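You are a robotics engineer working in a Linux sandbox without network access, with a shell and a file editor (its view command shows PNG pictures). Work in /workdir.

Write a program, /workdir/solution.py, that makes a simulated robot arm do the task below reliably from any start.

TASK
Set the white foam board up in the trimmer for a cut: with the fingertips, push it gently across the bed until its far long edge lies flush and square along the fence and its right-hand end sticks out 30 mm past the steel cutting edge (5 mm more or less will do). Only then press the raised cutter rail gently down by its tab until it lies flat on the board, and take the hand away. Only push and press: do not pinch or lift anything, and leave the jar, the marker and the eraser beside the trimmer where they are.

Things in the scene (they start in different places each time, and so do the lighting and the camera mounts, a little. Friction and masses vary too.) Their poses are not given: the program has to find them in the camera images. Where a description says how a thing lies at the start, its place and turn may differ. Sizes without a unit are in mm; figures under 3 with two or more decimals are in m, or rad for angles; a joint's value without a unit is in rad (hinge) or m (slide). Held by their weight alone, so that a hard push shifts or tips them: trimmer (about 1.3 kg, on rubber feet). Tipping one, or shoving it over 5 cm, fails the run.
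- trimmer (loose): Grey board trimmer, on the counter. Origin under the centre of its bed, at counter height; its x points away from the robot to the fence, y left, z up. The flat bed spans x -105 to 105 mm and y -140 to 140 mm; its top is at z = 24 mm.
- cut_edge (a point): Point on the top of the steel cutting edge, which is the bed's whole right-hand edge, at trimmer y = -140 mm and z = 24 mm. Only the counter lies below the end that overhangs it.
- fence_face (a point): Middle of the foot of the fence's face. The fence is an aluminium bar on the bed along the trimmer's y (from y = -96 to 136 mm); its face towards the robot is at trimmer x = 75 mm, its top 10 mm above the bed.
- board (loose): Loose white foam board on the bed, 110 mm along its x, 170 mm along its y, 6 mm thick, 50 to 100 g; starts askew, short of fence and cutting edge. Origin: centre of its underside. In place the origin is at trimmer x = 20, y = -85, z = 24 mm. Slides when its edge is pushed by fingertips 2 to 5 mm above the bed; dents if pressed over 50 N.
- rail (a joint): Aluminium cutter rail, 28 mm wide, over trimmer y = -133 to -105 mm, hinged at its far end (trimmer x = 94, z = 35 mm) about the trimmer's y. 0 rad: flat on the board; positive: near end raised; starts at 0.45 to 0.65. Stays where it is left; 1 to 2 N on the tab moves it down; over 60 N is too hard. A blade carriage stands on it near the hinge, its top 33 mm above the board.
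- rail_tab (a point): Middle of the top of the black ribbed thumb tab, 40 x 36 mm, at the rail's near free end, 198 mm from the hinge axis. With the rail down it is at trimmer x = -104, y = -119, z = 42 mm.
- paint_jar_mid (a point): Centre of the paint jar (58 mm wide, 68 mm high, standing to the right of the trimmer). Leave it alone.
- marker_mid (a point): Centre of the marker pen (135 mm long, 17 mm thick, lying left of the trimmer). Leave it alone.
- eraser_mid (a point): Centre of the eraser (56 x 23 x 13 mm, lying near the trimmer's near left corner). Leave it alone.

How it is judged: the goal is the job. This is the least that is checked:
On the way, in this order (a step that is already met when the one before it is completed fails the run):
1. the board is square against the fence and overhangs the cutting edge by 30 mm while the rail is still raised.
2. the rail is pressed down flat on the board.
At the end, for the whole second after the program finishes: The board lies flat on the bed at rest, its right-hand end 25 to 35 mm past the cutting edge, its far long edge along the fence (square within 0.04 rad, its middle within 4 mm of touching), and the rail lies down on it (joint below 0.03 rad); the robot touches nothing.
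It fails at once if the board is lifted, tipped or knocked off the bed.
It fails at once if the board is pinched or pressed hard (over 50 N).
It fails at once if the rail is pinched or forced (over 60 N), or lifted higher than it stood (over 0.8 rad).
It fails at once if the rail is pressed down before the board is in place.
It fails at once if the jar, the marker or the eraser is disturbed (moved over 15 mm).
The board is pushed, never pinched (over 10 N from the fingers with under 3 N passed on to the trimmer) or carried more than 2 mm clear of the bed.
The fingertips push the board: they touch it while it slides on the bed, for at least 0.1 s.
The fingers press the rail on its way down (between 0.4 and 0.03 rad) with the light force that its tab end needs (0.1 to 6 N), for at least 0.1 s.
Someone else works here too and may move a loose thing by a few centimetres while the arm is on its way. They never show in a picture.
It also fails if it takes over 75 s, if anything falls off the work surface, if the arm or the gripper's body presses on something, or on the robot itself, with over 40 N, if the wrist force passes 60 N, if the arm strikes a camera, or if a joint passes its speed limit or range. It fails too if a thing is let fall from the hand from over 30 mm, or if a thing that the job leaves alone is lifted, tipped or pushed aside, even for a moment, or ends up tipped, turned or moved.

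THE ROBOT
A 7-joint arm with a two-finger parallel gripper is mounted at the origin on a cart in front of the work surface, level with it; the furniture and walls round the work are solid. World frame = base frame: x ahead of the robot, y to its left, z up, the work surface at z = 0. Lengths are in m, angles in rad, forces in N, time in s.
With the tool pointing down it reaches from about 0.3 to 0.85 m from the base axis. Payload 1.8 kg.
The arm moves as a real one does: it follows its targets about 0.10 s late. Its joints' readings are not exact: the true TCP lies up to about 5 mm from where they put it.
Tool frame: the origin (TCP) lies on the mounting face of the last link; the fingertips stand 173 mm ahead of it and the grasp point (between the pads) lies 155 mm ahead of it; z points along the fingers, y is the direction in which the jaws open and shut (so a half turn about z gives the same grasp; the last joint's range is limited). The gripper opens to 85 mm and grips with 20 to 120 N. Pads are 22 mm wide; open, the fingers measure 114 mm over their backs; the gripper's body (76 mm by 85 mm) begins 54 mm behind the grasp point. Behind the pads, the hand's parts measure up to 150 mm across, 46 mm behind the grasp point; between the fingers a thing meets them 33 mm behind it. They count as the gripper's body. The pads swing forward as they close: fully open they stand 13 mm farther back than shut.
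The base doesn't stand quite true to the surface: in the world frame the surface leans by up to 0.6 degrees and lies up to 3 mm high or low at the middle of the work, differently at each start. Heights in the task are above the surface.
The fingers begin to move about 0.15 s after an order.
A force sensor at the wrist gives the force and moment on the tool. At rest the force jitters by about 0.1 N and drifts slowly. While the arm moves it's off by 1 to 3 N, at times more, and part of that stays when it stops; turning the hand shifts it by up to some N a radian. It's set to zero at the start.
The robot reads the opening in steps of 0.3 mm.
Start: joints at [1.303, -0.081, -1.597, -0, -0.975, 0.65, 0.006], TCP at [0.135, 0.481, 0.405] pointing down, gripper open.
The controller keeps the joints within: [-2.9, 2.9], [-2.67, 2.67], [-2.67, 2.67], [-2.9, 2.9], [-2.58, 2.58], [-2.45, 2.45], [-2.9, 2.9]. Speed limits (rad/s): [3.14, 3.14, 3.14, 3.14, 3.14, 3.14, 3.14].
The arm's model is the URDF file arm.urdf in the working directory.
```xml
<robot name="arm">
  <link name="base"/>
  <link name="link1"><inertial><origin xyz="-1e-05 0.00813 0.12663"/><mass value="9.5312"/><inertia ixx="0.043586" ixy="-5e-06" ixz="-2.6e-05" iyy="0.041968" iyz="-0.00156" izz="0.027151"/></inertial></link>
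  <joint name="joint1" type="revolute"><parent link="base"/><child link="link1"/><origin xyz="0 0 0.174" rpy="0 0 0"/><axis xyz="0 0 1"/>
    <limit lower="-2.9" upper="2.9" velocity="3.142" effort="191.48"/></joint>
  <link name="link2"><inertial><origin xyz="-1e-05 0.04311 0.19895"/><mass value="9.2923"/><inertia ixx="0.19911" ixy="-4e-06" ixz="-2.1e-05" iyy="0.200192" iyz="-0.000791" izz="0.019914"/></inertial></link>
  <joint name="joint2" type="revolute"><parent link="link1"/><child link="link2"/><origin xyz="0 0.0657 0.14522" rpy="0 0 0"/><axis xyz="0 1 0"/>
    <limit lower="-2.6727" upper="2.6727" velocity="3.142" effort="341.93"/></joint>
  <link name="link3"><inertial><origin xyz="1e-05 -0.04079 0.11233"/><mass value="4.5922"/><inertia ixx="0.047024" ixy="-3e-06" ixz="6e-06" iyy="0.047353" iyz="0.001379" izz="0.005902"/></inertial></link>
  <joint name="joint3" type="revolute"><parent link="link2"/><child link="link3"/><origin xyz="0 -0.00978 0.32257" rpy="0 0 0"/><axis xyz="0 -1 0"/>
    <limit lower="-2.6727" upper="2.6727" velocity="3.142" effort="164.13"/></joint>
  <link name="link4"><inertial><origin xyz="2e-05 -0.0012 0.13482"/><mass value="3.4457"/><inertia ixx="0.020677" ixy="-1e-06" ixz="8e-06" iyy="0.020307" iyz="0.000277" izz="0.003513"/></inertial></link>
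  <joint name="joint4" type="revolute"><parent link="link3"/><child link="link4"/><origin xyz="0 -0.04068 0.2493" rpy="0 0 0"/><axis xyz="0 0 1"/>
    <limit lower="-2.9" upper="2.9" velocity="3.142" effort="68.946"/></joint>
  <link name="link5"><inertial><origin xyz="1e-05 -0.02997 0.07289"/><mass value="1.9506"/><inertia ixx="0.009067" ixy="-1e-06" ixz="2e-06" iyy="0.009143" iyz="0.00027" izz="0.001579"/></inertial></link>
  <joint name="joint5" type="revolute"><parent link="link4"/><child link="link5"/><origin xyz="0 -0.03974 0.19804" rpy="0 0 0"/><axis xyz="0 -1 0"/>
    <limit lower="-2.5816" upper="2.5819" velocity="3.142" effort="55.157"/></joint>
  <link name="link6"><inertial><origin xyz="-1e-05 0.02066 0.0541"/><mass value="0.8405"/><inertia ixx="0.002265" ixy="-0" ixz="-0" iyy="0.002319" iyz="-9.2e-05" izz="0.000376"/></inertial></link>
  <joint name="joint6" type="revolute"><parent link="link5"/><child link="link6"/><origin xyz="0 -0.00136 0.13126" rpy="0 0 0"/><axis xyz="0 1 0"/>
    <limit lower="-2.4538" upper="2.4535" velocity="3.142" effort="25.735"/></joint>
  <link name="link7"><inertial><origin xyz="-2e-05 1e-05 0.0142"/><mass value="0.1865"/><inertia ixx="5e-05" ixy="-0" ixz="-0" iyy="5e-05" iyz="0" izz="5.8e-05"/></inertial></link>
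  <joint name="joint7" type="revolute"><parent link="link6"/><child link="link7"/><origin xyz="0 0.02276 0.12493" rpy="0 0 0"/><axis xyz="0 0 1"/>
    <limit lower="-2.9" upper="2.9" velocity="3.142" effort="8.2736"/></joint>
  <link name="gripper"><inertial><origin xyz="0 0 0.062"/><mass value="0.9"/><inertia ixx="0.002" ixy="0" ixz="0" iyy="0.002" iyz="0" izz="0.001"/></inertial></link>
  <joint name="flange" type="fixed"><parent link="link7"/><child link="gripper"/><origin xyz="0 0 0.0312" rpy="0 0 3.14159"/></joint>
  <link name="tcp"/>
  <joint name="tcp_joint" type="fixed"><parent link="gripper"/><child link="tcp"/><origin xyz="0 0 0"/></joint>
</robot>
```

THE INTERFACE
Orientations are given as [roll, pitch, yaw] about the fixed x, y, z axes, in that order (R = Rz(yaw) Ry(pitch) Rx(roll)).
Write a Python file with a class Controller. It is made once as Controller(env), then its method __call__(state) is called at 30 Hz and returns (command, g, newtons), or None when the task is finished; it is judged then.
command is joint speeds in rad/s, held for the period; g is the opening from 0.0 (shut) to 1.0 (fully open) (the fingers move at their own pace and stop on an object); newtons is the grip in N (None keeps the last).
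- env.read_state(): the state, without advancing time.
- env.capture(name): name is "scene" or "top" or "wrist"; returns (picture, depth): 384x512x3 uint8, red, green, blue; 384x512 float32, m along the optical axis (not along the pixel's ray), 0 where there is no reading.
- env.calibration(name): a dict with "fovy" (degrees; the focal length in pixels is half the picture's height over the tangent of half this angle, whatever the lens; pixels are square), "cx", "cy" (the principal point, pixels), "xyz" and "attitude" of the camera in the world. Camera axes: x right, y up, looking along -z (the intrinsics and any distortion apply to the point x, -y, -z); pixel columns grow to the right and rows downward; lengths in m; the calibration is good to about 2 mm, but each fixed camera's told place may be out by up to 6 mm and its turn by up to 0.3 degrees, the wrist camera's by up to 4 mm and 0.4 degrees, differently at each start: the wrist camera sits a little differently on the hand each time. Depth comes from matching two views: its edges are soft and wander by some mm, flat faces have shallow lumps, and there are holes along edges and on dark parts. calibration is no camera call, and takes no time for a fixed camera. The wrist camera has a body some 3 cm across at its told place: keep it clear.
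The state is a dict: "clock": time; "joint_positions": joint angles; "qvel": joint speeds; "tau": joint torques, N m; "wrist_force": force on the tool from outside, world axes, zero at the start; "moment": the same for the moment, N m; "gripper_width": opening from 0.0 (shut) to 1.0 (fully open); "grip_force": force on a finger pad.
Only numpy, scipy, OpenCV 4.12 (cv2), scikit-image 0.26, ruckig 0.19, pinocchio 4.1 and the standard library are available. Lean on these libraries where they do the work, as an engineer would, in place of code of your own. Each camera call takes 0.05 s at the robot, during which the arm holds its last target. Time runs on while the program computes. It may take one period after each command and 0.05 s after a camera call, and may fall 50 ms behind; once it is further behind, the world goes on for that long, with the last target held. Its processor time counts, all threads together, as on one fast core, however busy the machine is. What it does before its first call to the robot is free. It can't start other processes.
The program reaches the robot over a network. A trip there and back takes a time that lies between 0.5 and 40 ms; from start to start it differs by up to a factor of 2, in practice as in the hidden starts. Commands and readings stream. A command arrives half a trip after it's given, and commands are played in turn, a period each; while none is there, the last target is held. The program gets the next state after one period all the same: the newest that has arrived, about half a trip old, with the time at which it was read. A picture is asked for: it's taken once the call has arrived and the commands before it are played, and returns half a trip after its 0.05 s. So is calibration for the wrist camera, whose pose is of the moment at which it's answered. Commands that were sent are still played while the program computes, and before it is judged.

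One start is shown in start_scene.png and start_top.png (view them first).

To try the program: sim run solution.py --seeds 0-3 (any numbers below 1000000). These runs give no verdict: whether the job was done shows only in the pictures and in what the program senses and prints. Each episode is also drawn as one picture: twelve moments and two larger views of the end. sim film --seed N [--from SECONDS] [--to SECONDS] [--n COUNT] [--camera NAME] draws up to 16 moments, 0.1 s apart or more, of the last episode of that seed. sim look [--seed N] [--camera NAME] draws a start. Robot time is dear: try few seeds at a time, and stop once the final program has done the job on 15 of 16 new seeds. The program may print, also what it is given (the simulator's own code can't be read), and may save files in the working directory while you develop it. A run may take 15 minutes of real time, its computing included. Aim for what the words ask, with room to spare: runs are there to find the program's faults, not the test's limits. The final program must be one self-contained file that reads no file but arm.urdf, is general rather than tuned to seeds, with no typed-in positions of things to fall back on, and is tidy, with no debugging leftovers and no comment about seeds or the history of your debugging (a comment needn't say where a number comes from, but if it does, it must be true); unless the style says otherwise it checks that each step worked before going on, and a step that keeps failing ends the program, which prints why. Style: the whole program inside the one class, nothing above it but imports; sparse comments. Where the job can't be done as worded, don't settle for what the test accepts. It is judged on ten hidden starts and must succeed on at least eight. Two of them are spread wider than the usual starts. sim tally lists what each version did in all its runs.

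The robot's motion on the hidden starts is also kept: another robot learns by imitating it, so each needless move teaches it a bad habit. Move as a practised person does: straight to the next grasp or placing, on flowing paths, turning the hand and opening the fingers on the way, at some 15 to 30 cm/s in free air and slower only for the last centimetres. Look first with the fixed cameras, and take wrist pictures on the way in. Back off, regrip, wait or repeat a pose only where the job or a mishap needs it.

View /workdir/start_scene.png

View /workdir/start_top.png

```bash
cd /workdir; ls -la; sim --help; sim run --help; sim look --help; sim film --help; nproc; python --version
```

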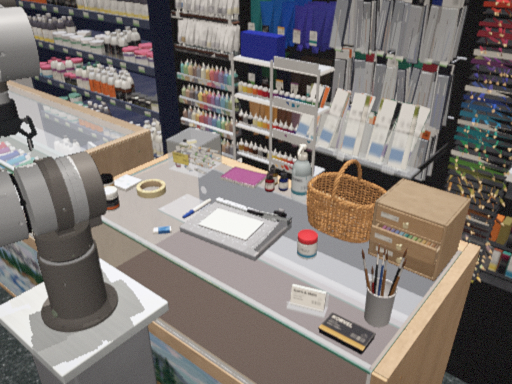

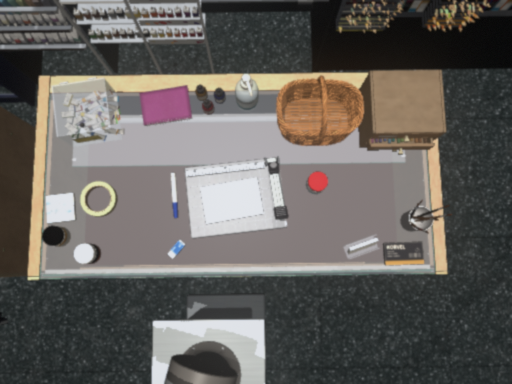

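```text
total 620
drwxr-xr-x  3 agent agent   4096 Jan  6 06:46 .
drwxr-xr-x 23 root  root    4096 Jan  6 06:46 ..
-rw-r--r--  1 agent agent   3490 Jan  1  1970 arm.urdf
drwxr-xr-x  2 agent agent   4096 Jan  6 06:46 pics
-rw-r--r--  1 agent agent 370710 Jan  1  1970 start_scene.png
-rw-r--r--  1 agent agent 243903 Jan  1  1970 start_top.png
usage: sim [-h] {run,look,film,tally} ...

positional arguments:
  {run,look,film,tally}

options:
  -h, --help            show this help message and exit
usage: sim run [-h] [--seeds SEEDS] [--film] program

positional arguments:
  program

options:
  -h, --help     show this help message and exit
  --seeds SEEDS
  --film
usage: sim look [-h] [--seed SEED] [--camera CAMERA]

options:
  -h, --help       show this help message and exit
  --seed SEED
  --camera CAMERA
usage: sim film [-h] [--seed SEED] [--from START] [--to STOP] [--n N]
                [--camera CAMERA]

options:
  -h, --help       show this help message and exit
  --seed SEED
  --from START
  --to STOP
  --n N
  --camera CAMERA
4
Python 3.13.15
```

```bash
cd /workdir; mkdir -p dev data; cat > dev/cap.py <<'E'
import numpy as np, pickle, os, glob
class Controller:
    def __init__(s, env):
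        s.env=env
    def __call__(s, st):
        d={'st':st}
        for n in ('top','scene','wrist'):
            d[n]=(*s.env.capture(n), s.env.calibration(n))
            print(n,d[n][2])
        print(st)
        k=len(glob.glob('/workdir/data/cap*.pkl'))
        pickle.dump(d,open(f'data/cap{k}.pkl','wb'))
        return None
E
time sim run dev/cap.py --seeds 0-5; ls data pics; python -c "import matplotlib; print(matplotlib.__version__)"; pip list 2>/dev/null
```

```text
seed 0: ran (1.55 s)
  peaks (forces smoothed over 0.04 s; joint_speed as a share of its limit): {'wrist_N': 0.11, 'joint_speed': 0.0}
  printed:
    top {'fovy': 43.23562823536966, 'cx': 255.44007973020888, 'cy': 187.45743351405412, 'xyz': array([ 0.33780575, -0.12560647,  1.42412605]), 'attitude': array([ 0.12623526,  0.0035874 , -1.56814996])}
    scene {'fovy': 43.85988357014231, 'cx': 249.40766670338323, 'cy': 201.8746997660832, 'xyz': array([-0.43231748, -0.93708203,  0.81558235]), 'attitude': array([ 1.04508277,  0.03323908, -0.87791383])}
    wrist {'fovy': 59.432576017210756, 'cx': 255.34086555124256, 'cy': 186.23382690365327, 'xyz': array([0.17371545, 0.54478487, 0.37063429]), 'attitude': array([-0.29581376,  0.00270545, -0.27437933])}
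    {'clock': 0.0, 'joint_positions': array([ 1.30312527e+00, -7.55445959e-02, -1.59722578e+00,  1.33019428e-03,
           -9.77346584e-01,  6.50359334e-01,  6.24158233e-03]), 'qvel': array([-5.88663766e-04, -7.51213663e-04, -6.22923515e-04,  9.99361447e-04,
           -4.89412974e-05,  2.82557336e-03,  2.46234352e-04]), 'tau': array([-2.93417788e-02, -3.43293607e+01,  4.68689421e+01, -1.74085152e+00,
            2.22480538e+00,  3.53043916e-02,  2.36152292e-02]), 'wrist_force': array([0., 0., 0.]), 'moment': array([-0.00183341, -0.00118592, -0.00275774]), 'grip_force': 0.0, 'gripper_width': 1.0008196721311475}
seed 1: ran (1.52 s)
  peaks (forces smoothed over 0.04 s; joint_speed as a share of its limit): {'wrist_N': 0.83, 'joint_speed': 0.01}
  printed:
    top {'fovy': 43.23562823536966, 'cx': 255.44007973020888, 'cy': 187.45743351405412, 'xyz': array([ 0.34907176, -0.12759445,  1.4179671 ]), 'attitude': array([ 0.09362198, -0.00538874, -1.58997795])}
    scene {'fovy': 43.85988357014231, 'cx': 249.40766670338323, 'cy': 201.8746997660832, 'xyz': array([-0.40946612, -0.91369493,  0.82765688]), 'attitude': array([ 1.03877683,  0.00859311, -0.86801903])}
    wrist {'fovy': 59.432576017210756, 'cx': 255.34086555124256, 'cy': 186.23382690365327, 'xyz': array([0.17274985, 0.54152541, 0.363271  ]), 'attitude': array([-0.30828426,  0.00269688, -0.27432497])}
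    {'clock': 0.0, 'joint_positions': array([ 1.30324622e+00, -7.57558915e-02, -1.60906102e+00,  1.32070628e-03,
           -9.77243369e-01,  6.50413090e-01,  6.18931457e-03]), 'qvel': array([-0.00178138,  0.02004447, -0.03082566,  0.00560672, -0.01074009,
            0.00862947,  0.00075871]), 'tau': array([-3.15044066e-01, -3.35961505e+01,  3.69703674e+01, -1.74609998e+00,
            2.19135845e+00,  4.76156584e-02,  2.32348928e-02]), 'wrist_force': array([0., 0., 0.]), 'moment': array([ 0.00272136, -0.00622635,  0.00184213]), 'grip_force': 0.0, 'gripper_width': 1.0008196721311475}
seed 2: ran (1.54 s)
  peaks (forces smoothed over 0.04 s; joint_speed as a share of its limit): {'wrist_N': 0.81, 'joint_speed': 0.01}
  printed:
    top {'fovy': 43.23562823536966, 'cx': 255.44007973020888, 'cy': 187.45743351405412, 'xyz': array([ 0.32106422, -0.14592293,  1.44479954]), 'attitude': array([ 0.12418522,  0.01339972, -1.60004305])}
    scene {'fovy': 43.85988357014231, 'cx': 249.40766670338323, 'cy': 201.8746997660832, 'xyz': array([-0.43857147, -0.93853229,  0.81799696]), 'attitude': array([ 1.04443362,  0.00159912, -0.86435254])}
    wrist {'fovy': 59.432576017210756, 'cx': 255.34086555124256, 'cy': 186.23382690365327, 'xyz': array([0.17281315, 0.54140626, 0.36289098]), 'attitude': array([-0.30898002,  0.00268181, -0.27447744])}
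    {'clock': 0.0, 'joint_positions': array([ 1.30318905e+00, -7.56720611e-02, -1.60903018e+00,  1.31509072e-03,
           -9.77225173e-01,  6.50356026e-01,  6.20669129e-03]), 'qvel': array([ 6.21099247e-05,  2.04502863e-02, -3.18486526e-02,  3.51469910e-03,
           -1.08235360e-02,  7.54250884e-03,  5.72012751e-05]), 'tau': array([ 4.18092990e-02, -3.41217885e+01,  3.68834482e+01, -1.73342670e+00,
            2.12272232e+00,  7.36483370e-02, -4.03982360e-03]), 'wrist_force': array([0., 0., 0.]), 'moment': array([ 0.00068537,  0.0035756 , -0.00194741]), 'grip_force': 0.0, 'gripper_width': 1.0008196721311475}
seed 3: ran (1.52 s)
  peaks (forces smoothed over 0.04 s; joint_speed as a share of its limit): {'wrist_N': 0.84, 'joint_speed': 0.01}
  printed:
    top {'fovy': 43.23562823536966, 'cx': 255.44007973020888, 'cy': 187.45743351405412, 'xyz': array([ 0.32457538, -0.14046346,  1.43668017]), 'attitude': array([ 0.11913919,  0.00697898, -1.58319227])}
    scene {'fovy': 43.85988357014231, 'cx': 249.40766670338323, 'cy': 201.8746997660832, 'xyz': array([-0.43573745, -0.92352326,  0.81623636]), 'attitude': array([ 1.05280993, -0.0280865 , -0.83863663])}
    wrist {'fovy': 59.432576017210756, 'cx': 255.34086555124256, 'cy': 186.23382690365327, 'xyz': array([0.17288009, 0.5415171 , 0.36325306]), 'attitude': array([-0.30823544,  0.00261942, -0.27451124])}
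    {'clock': 0.0, 'joint_positions': array([ 1.30309160e+00, -7.56908799e-02, -1.60905739e+00,  1.27486524e-03,
           -9.77168899e-01,  6.50336419e-01,  6.21531178e-03]), 'qvel': array([-0.00092839,  0.02071197, -0.03274419,  0.0043819 , -0.01083088,
            0.0070928 , -0.00018007]), 'tau': array([ 3.42377099e-01, -3.40270466e+01,  3.68994976e+01, -1.70524401e+00,
            2.13054909e+00,  8.18320723e-02,  2.85530015e-02]), 'wrist_force': array([0., 0., 0.]), 'moment': array([-0.00181119, -0.00251788, -0.00385027]), 'grip_force': 0.0, 'gripper_width': 1.0008196721311475}
seed 4: ran (1.56 s)
  peaks (forces smoothed over 0.04 s; joint_speed as a share of its limit): {'wrist_N': 0.13, 'joint_speed': 0.0}
  printed:
    top {'fovy': 43.23562823536966, 'cx': 255.44007973020888, 'cy': 187.45743351405412, 'xyz': array([ 0.34783731, -0.12766759,  1.41730997]), 'attitude': array([ 0.12273412, -0.0066711 , -1.60352502])}
    scene {'fovy': 43.85988357014231, 'cx': 249.40766670338323, 'cy': 201.8746997660832, 'xyz': array([-0.41610253, -0.9088506 ,  0.8512143 ]), 'attitude': array([ 1.0149865 , -0.00131141, -0.86931193])}
    wrist {'fovy': 59.432576017210756, 'cx': 255.34086555124256, 'cy': 186.23382690365327, 'xyz': array([0.17367508, 0.54474798, 0.37065526]), 'attitude': array([-0.29591555,  0.00271357, -0.27433164])}
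    {'clock': 0.0, 'joint_positions': array([ 1.30321150e+00, -7.55904163e-02, -1.59725197e+00,  1.35883317e-03,
           -9.77441360e-01,  6.50481566e-01,  6.15789466e-03]), 'qvel': array([ 5.06401988e-04, -4.48548662e-04, -2.62726228e-04,  7.39396320e-04,
            1.39352784e-03,  1.73880434e-03,  3.22045564e-05]), 'tau': array([-2.29546642e-01, -3.39099023e+01,  4.68825397e+01, -1.75603589e+00,
            2.23754599e+00,  4.11320525e-02, -1.02626591e-02]), 'wrist_force': array([0., 0., 0.]), 'moment': array([ 0.00715156, -0.00513655,  0.00767995]), 'grip_force': 0.0, 'gripper_width': 1.0008196721311475}
seed 5: ran (1.57 s)
  peaks (forces smoothed over 0.04 s; joint_speed as a share of its limit): {'wrist_N': 0.78, 'joint_speed': 0.01}
  printed:
    top {'fovy': 43.23562823536966, 'cx': 255.44007973020888, 'cy': 187.45743351405412, 'xyz': array([ 0.31421381, -0.14237947,  1.44263083]), 'attitude': array([ 0.13381113,  0.00711306, -1.59056372])}
    scene {'fovy': 43.85988357014231, 'cx': 249.40766670338323, 'cy': 201.8746997660832, 'xyz': array([-0.42540721, -0.91187072,  0.81111541]), 'attitude': array([ 1.06484185,  0.01866293, -0.88166409])}
    wrist {'fovy': 59.432576017210756, 'cx': 255.34086555124256, 'cy': 186.23382690365327, 'xyz': array([0.17282774, 0.54143622, 0.36294565]), 'attitude': array([-0.30883472,  0.00266852, -0.27448247])}
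    {'clock': 0.0, 'joint_positions': array([ 1.30318215e+00, -7.56905917e-02, -1.60904300e+00,  1.28145924e-03,
           -9.77180209e-01,  6.50277426e-01,  6.14973753e-03]), 'qvel': array([-0.00154962,  0.01896862, -0.03216281,  0.00476787, -0.01085623,
            0.00514252, -0.00071414]), 'tau': array([-5.95740241e-03, -3.42009307e+01,  3.69062179e+01, -1.78191114e+00,
            2.09963359e+00,  7.09670209e-02,  3.40375402e-02]), 'wrist_force': array([0., 0., 0.]), 'moment': array([-0.00060439,  0.00161776,  0.00259328]), 'grip_force': 0.0, 'gripper_width': 1.0008196721311475}
6 run
data:
cap0.pkl
cap1.pkl
cap2.pkl
cap3.pkl
cap4.pkl
cap5.pkl

pics:

real	0m12.011s
user	0m0.037s
sys	0m0.004s
Traceback (most recent call last):
  File "<string>", line 1, in <module>
    import matplotlib; print(matplotlib.__version__)
    ^^^^^^^^^^^^^^^^^
ModuleNotFoundError: No module named 'matplotlib'
```

```bash
cd /workdir; cat > dev/v1.py <<'E'
import pickle,numpy as np,cv2
from scipy.spatial.transform import Rotation as Ro
def cloud(d,c):
    f=192/np.tan(np.radians(c['fovy'])/2)
    v,u=np.mgrid[:384,:512]
    P=np.stack([(u-c['cx'])/f*d,-(v-c['cy'])/f*d,-d],-1)
    return P@Ro.from_euler('xyz',c['attitude']).as_matrix().T+c['xyz']
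if __name__=='__main__':
  rows=[];r2=[]
  for k in range(6):
    D=pickle.load(open(f'data/cap{k}.pkl','rb'))
    im,d,c=D['top'];P=cloud(d,c)
    z=cv2.applyColorMap(np.clip((P[...,2]+.02)/.1*255,0,255).astype('u1'),cv2.COLORMAP_TURBO);z[d==0]=0
    s=np.s_[130:280,140:350]
    rows.append(np.vstack([cv2.resize(a[s],None,fx=3,fy=3,interpolation=cv2.INTER_CUBIC) for a in (im[...,::-1],z)]))
  cv2.imwrite('pics/a.png',np.hstack(rows[:3]));cv2.imwrite('pics/b.png',np.hstack(rows[3:]))
  D=pickle.load(open(f'data/cap0.pkl','rb'))
  im,d,c=D['wrist'];cv2.imwrite('pics/c.png',np.hstack([im[...,::-1],cv2.applyColorMap(np.clip(d*255,0,255).astype('u1'),cv2.COLORMAP_TURBO),cv2.resize(D['scene'][0][170:290,160:320,::-1],(512,384),interpolation=cv2.INTER_CUBIC)]))
E
python dev/v1.py
```

View /workdir/pics/a.png

View /workdir/pics/b.png

View /workdir/pics/c.png

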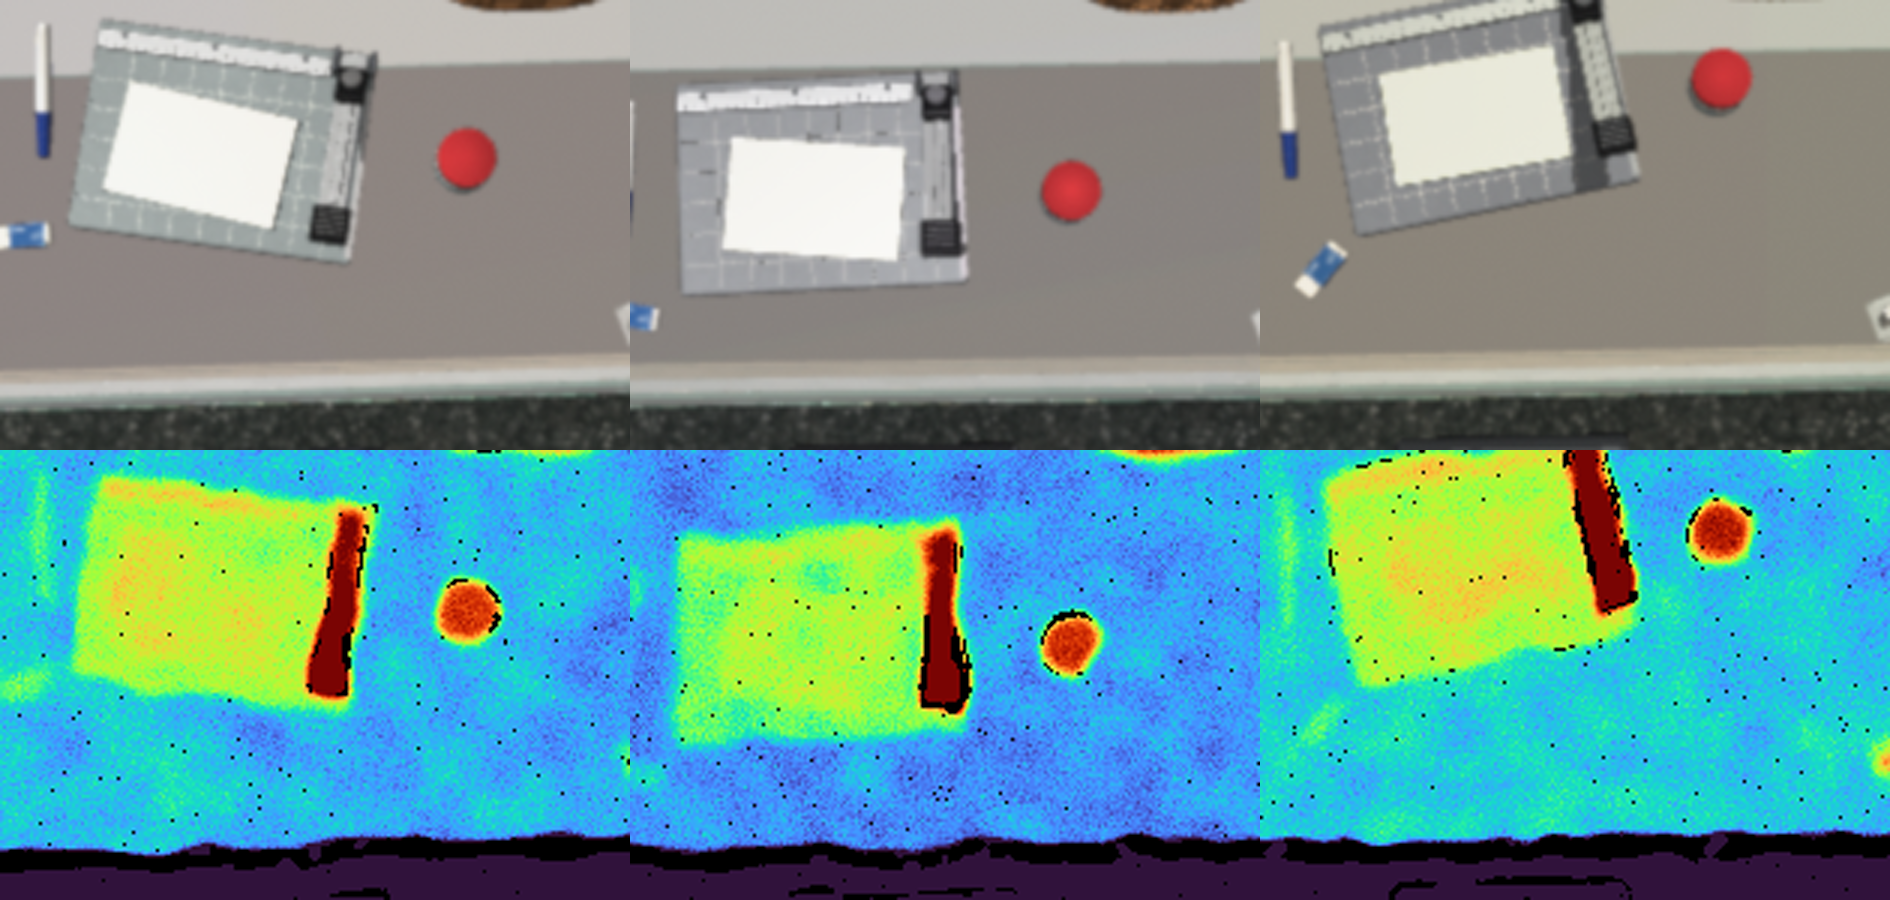

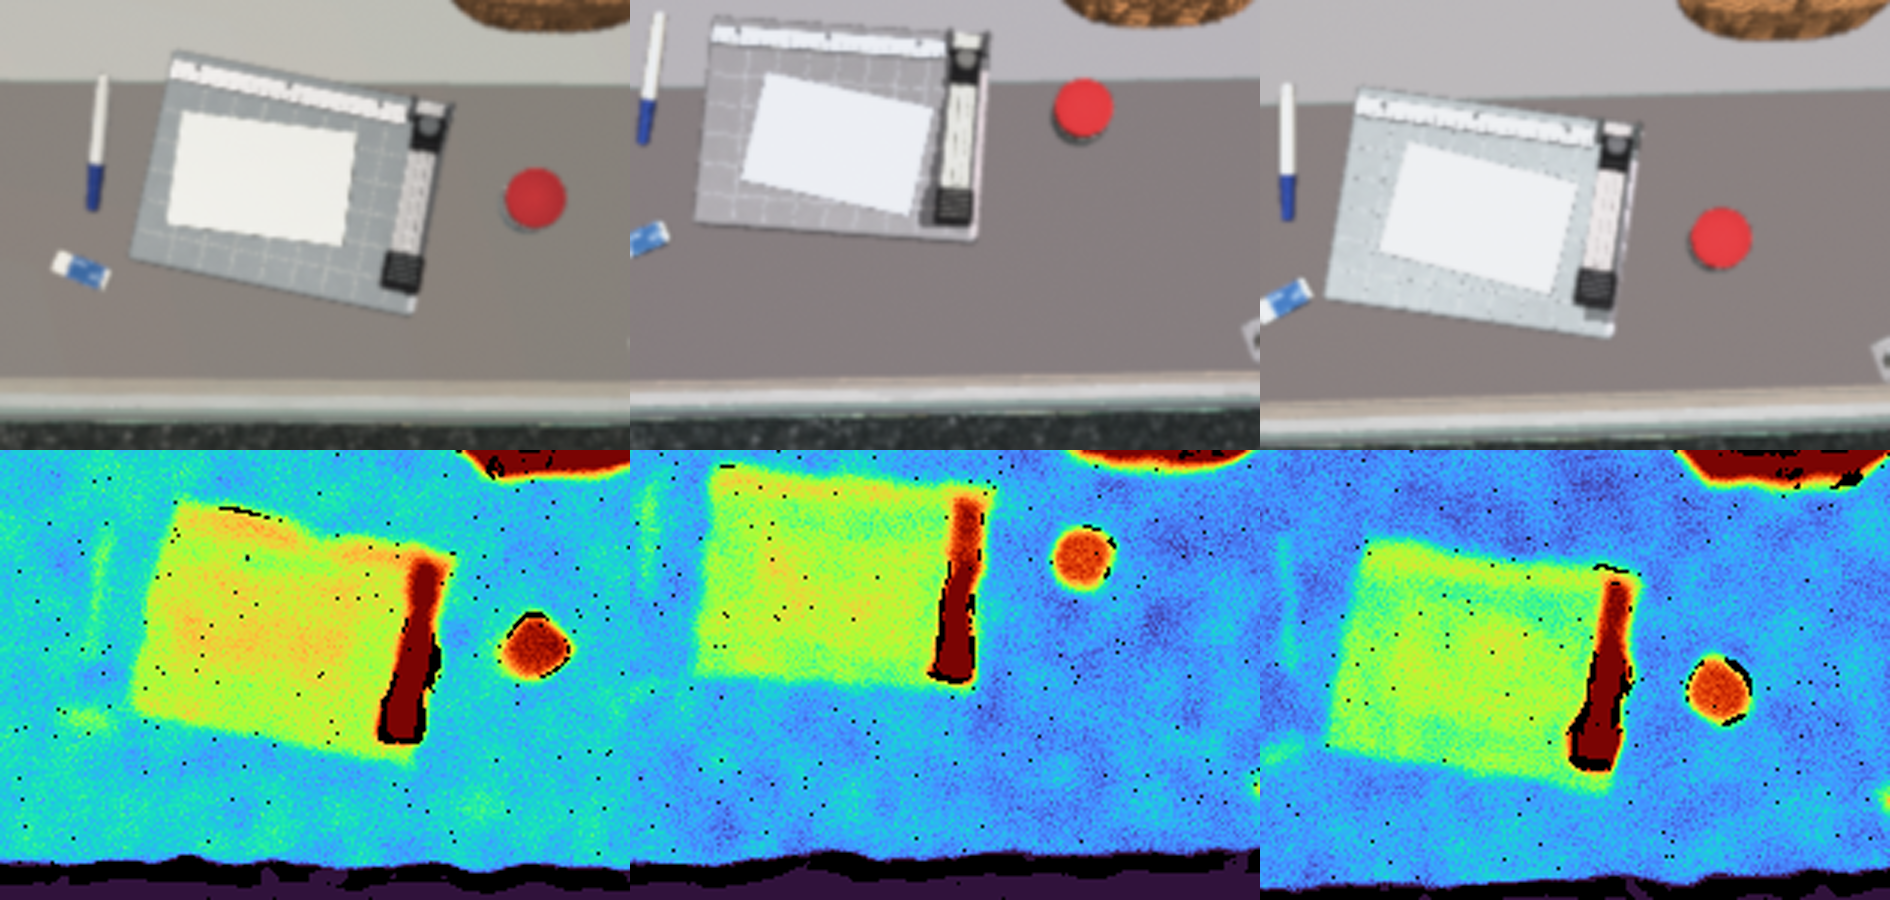

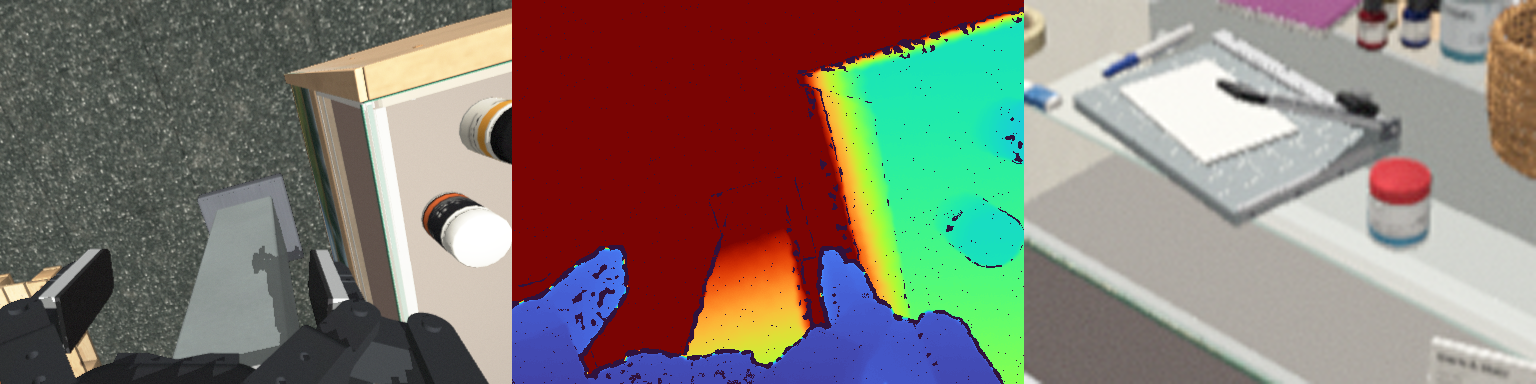

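```bash
cd /workdir; cat > dev/k.py <<'E'
import pinocchio as pin, numpy as np, pickle
from scipy.spatial.transform import Rotation as Ro
np.set_printoptions(precision=4,suppress=True)
m=pin.buildModelFromUrdf('arm.urdf');d=m.createData();f=m.getFrameId('tcp')
for k in range(6):
    D=pickle.load(open(f'data/cap{k}.pkl','rb'))
    pin.framesForwardKinematics(m,d,D['st']['joint_positions']);T=d.oMf[f]
    c=D['wrist'][2];C=pin.SE3(Ro.from_euler('xyz',c['attitude']).as_matrix(),c['xyz'])
    X=T.inverse()*C
    print(T.translation,Ro.from_matrix(T.rotation).as_euler('xyz'),X.translation,Ro.from_matrix(X.rotation).as_euler('xyz'))
E
python dev/k.py
cat > dev/t1.py <<'E'
import pickle,numpy as np,cv2,time
from v1 import cloud
np.set_printoptions(precision=3,suppress=True)
for k in range(6):
    D=pickle.load(open(f'data/cap{k}.pkl','rb'))
    im,d,c=D['top'];P=cloud(d,c)
    z=cv2.medianBlur(P[...,2].astype('f4'),5)
    roi=(P[...,0]>.3)&(P[...,0]<.75)&(abs(P[...,1])<.4)&(d>0)
    z0=np.median(z[roi])
    m=((z>z0+.013)&roi).astype('u1');m=cv2.morphologyEx(m,cv2.MORPH_OPEN,np.ones((7,7)))
    n,l,st,_=cv2.connectedComponentsWithStats(m);i=1+st[1:,4].argmax()
    r=cv2.minAreaRect((P[(l==i)&(z<z0+.04)][:,:2]*1000).astype('f4'))
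    g=im.min(2);t=(np.percentile(g[l==i],85)-12);b=cv2.morphologyEx(((g>t)&(l==i)).astype('u1'),cv2.MORPH_OPEN,np.ones((11,11)))
    rb=cv2.minAreaRect((P[b>0][:,:2]*1000).astype('f4'))
    a=lambda r:(np.radians(r[2])+np.pi/4)%(np.pi/2)-np.pi/4
    A=a(r);dd=np.subtract(rb[0],r[0]);R=np.array([[np.cos(A),np.sin(A)],[-np.sin(A),np.cos(A)]])
    print(z0,np.array(r[0]),np.array(r[1]),round(A,3),'board',R@dd,np.array(rb[1]),round(a(rb)-A,3))
E
python dev/t1.py
```

```text
[0.1341 0.4786 0.3955] [-3.1404  0.0194  1.2971] [0.0715 0.0204 0.0312] [ 2.852  -0.0015  1.5715]
[0.1341 0.4786 0.3955] [-3.1404  0.0193  1.297 ] [0.0716 0.0203 0.0309] [ 2.8526 -0.0015  1.5714]
[0.1341 0.4786 0.3955] [-3.1404  0.0194  1.2971] [0.0716 0.0203 0.0308] [ 2.8527 -0.0015  1.5714]
[0.1349 0.4814 0.4016] [-3.1403  0.0078  1.297 ] [0.0718 0.0203 0.0304] [ 2.8536 -0.0014  1.5713]
[0.1341 0.4787 0.3955] [-3.1404  0.0192  1.2971] [0.0715 0.0203 0.0312] [ 2.852  -0.0015  1.5715]
[0.1348 0.4813 0.4016] [-3.1403  0.008   1.2971] [0.0718 0.0203 0.0303] [ 2.8537 -0.0014  1.5714]
0.008326595 [535.824  -9.771] [283.235 214.395] -0.126 board [-17.279  19.641] [164.159 107.493] -0.13
0.0021843996 [490.436  24.524] [212.114 283.946] 0.026 board [-21.827   2.828] [163.98  106.955] -0.062
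0.010175805 [550.663 -13.641] [214.741 278.679] 0.164 board [-11.31    3.571] [106.011 164.447] -0.006
0.010888501 [508.814 -64.025] [284.217 214.016] -0.187 board [-4.511 26.751] [165.369 107.495] 0.081
0.00490148 [555.727  -2.424] [279.516 213.448] -0.093 board [-18.46    1.226] [165.754 106.54 ] -0.151
0.0016789117 [487.146 -21.117] [280.806 217.675] -0.186 board [-10.861   1.597] [164.418 107.406] 0.151
```

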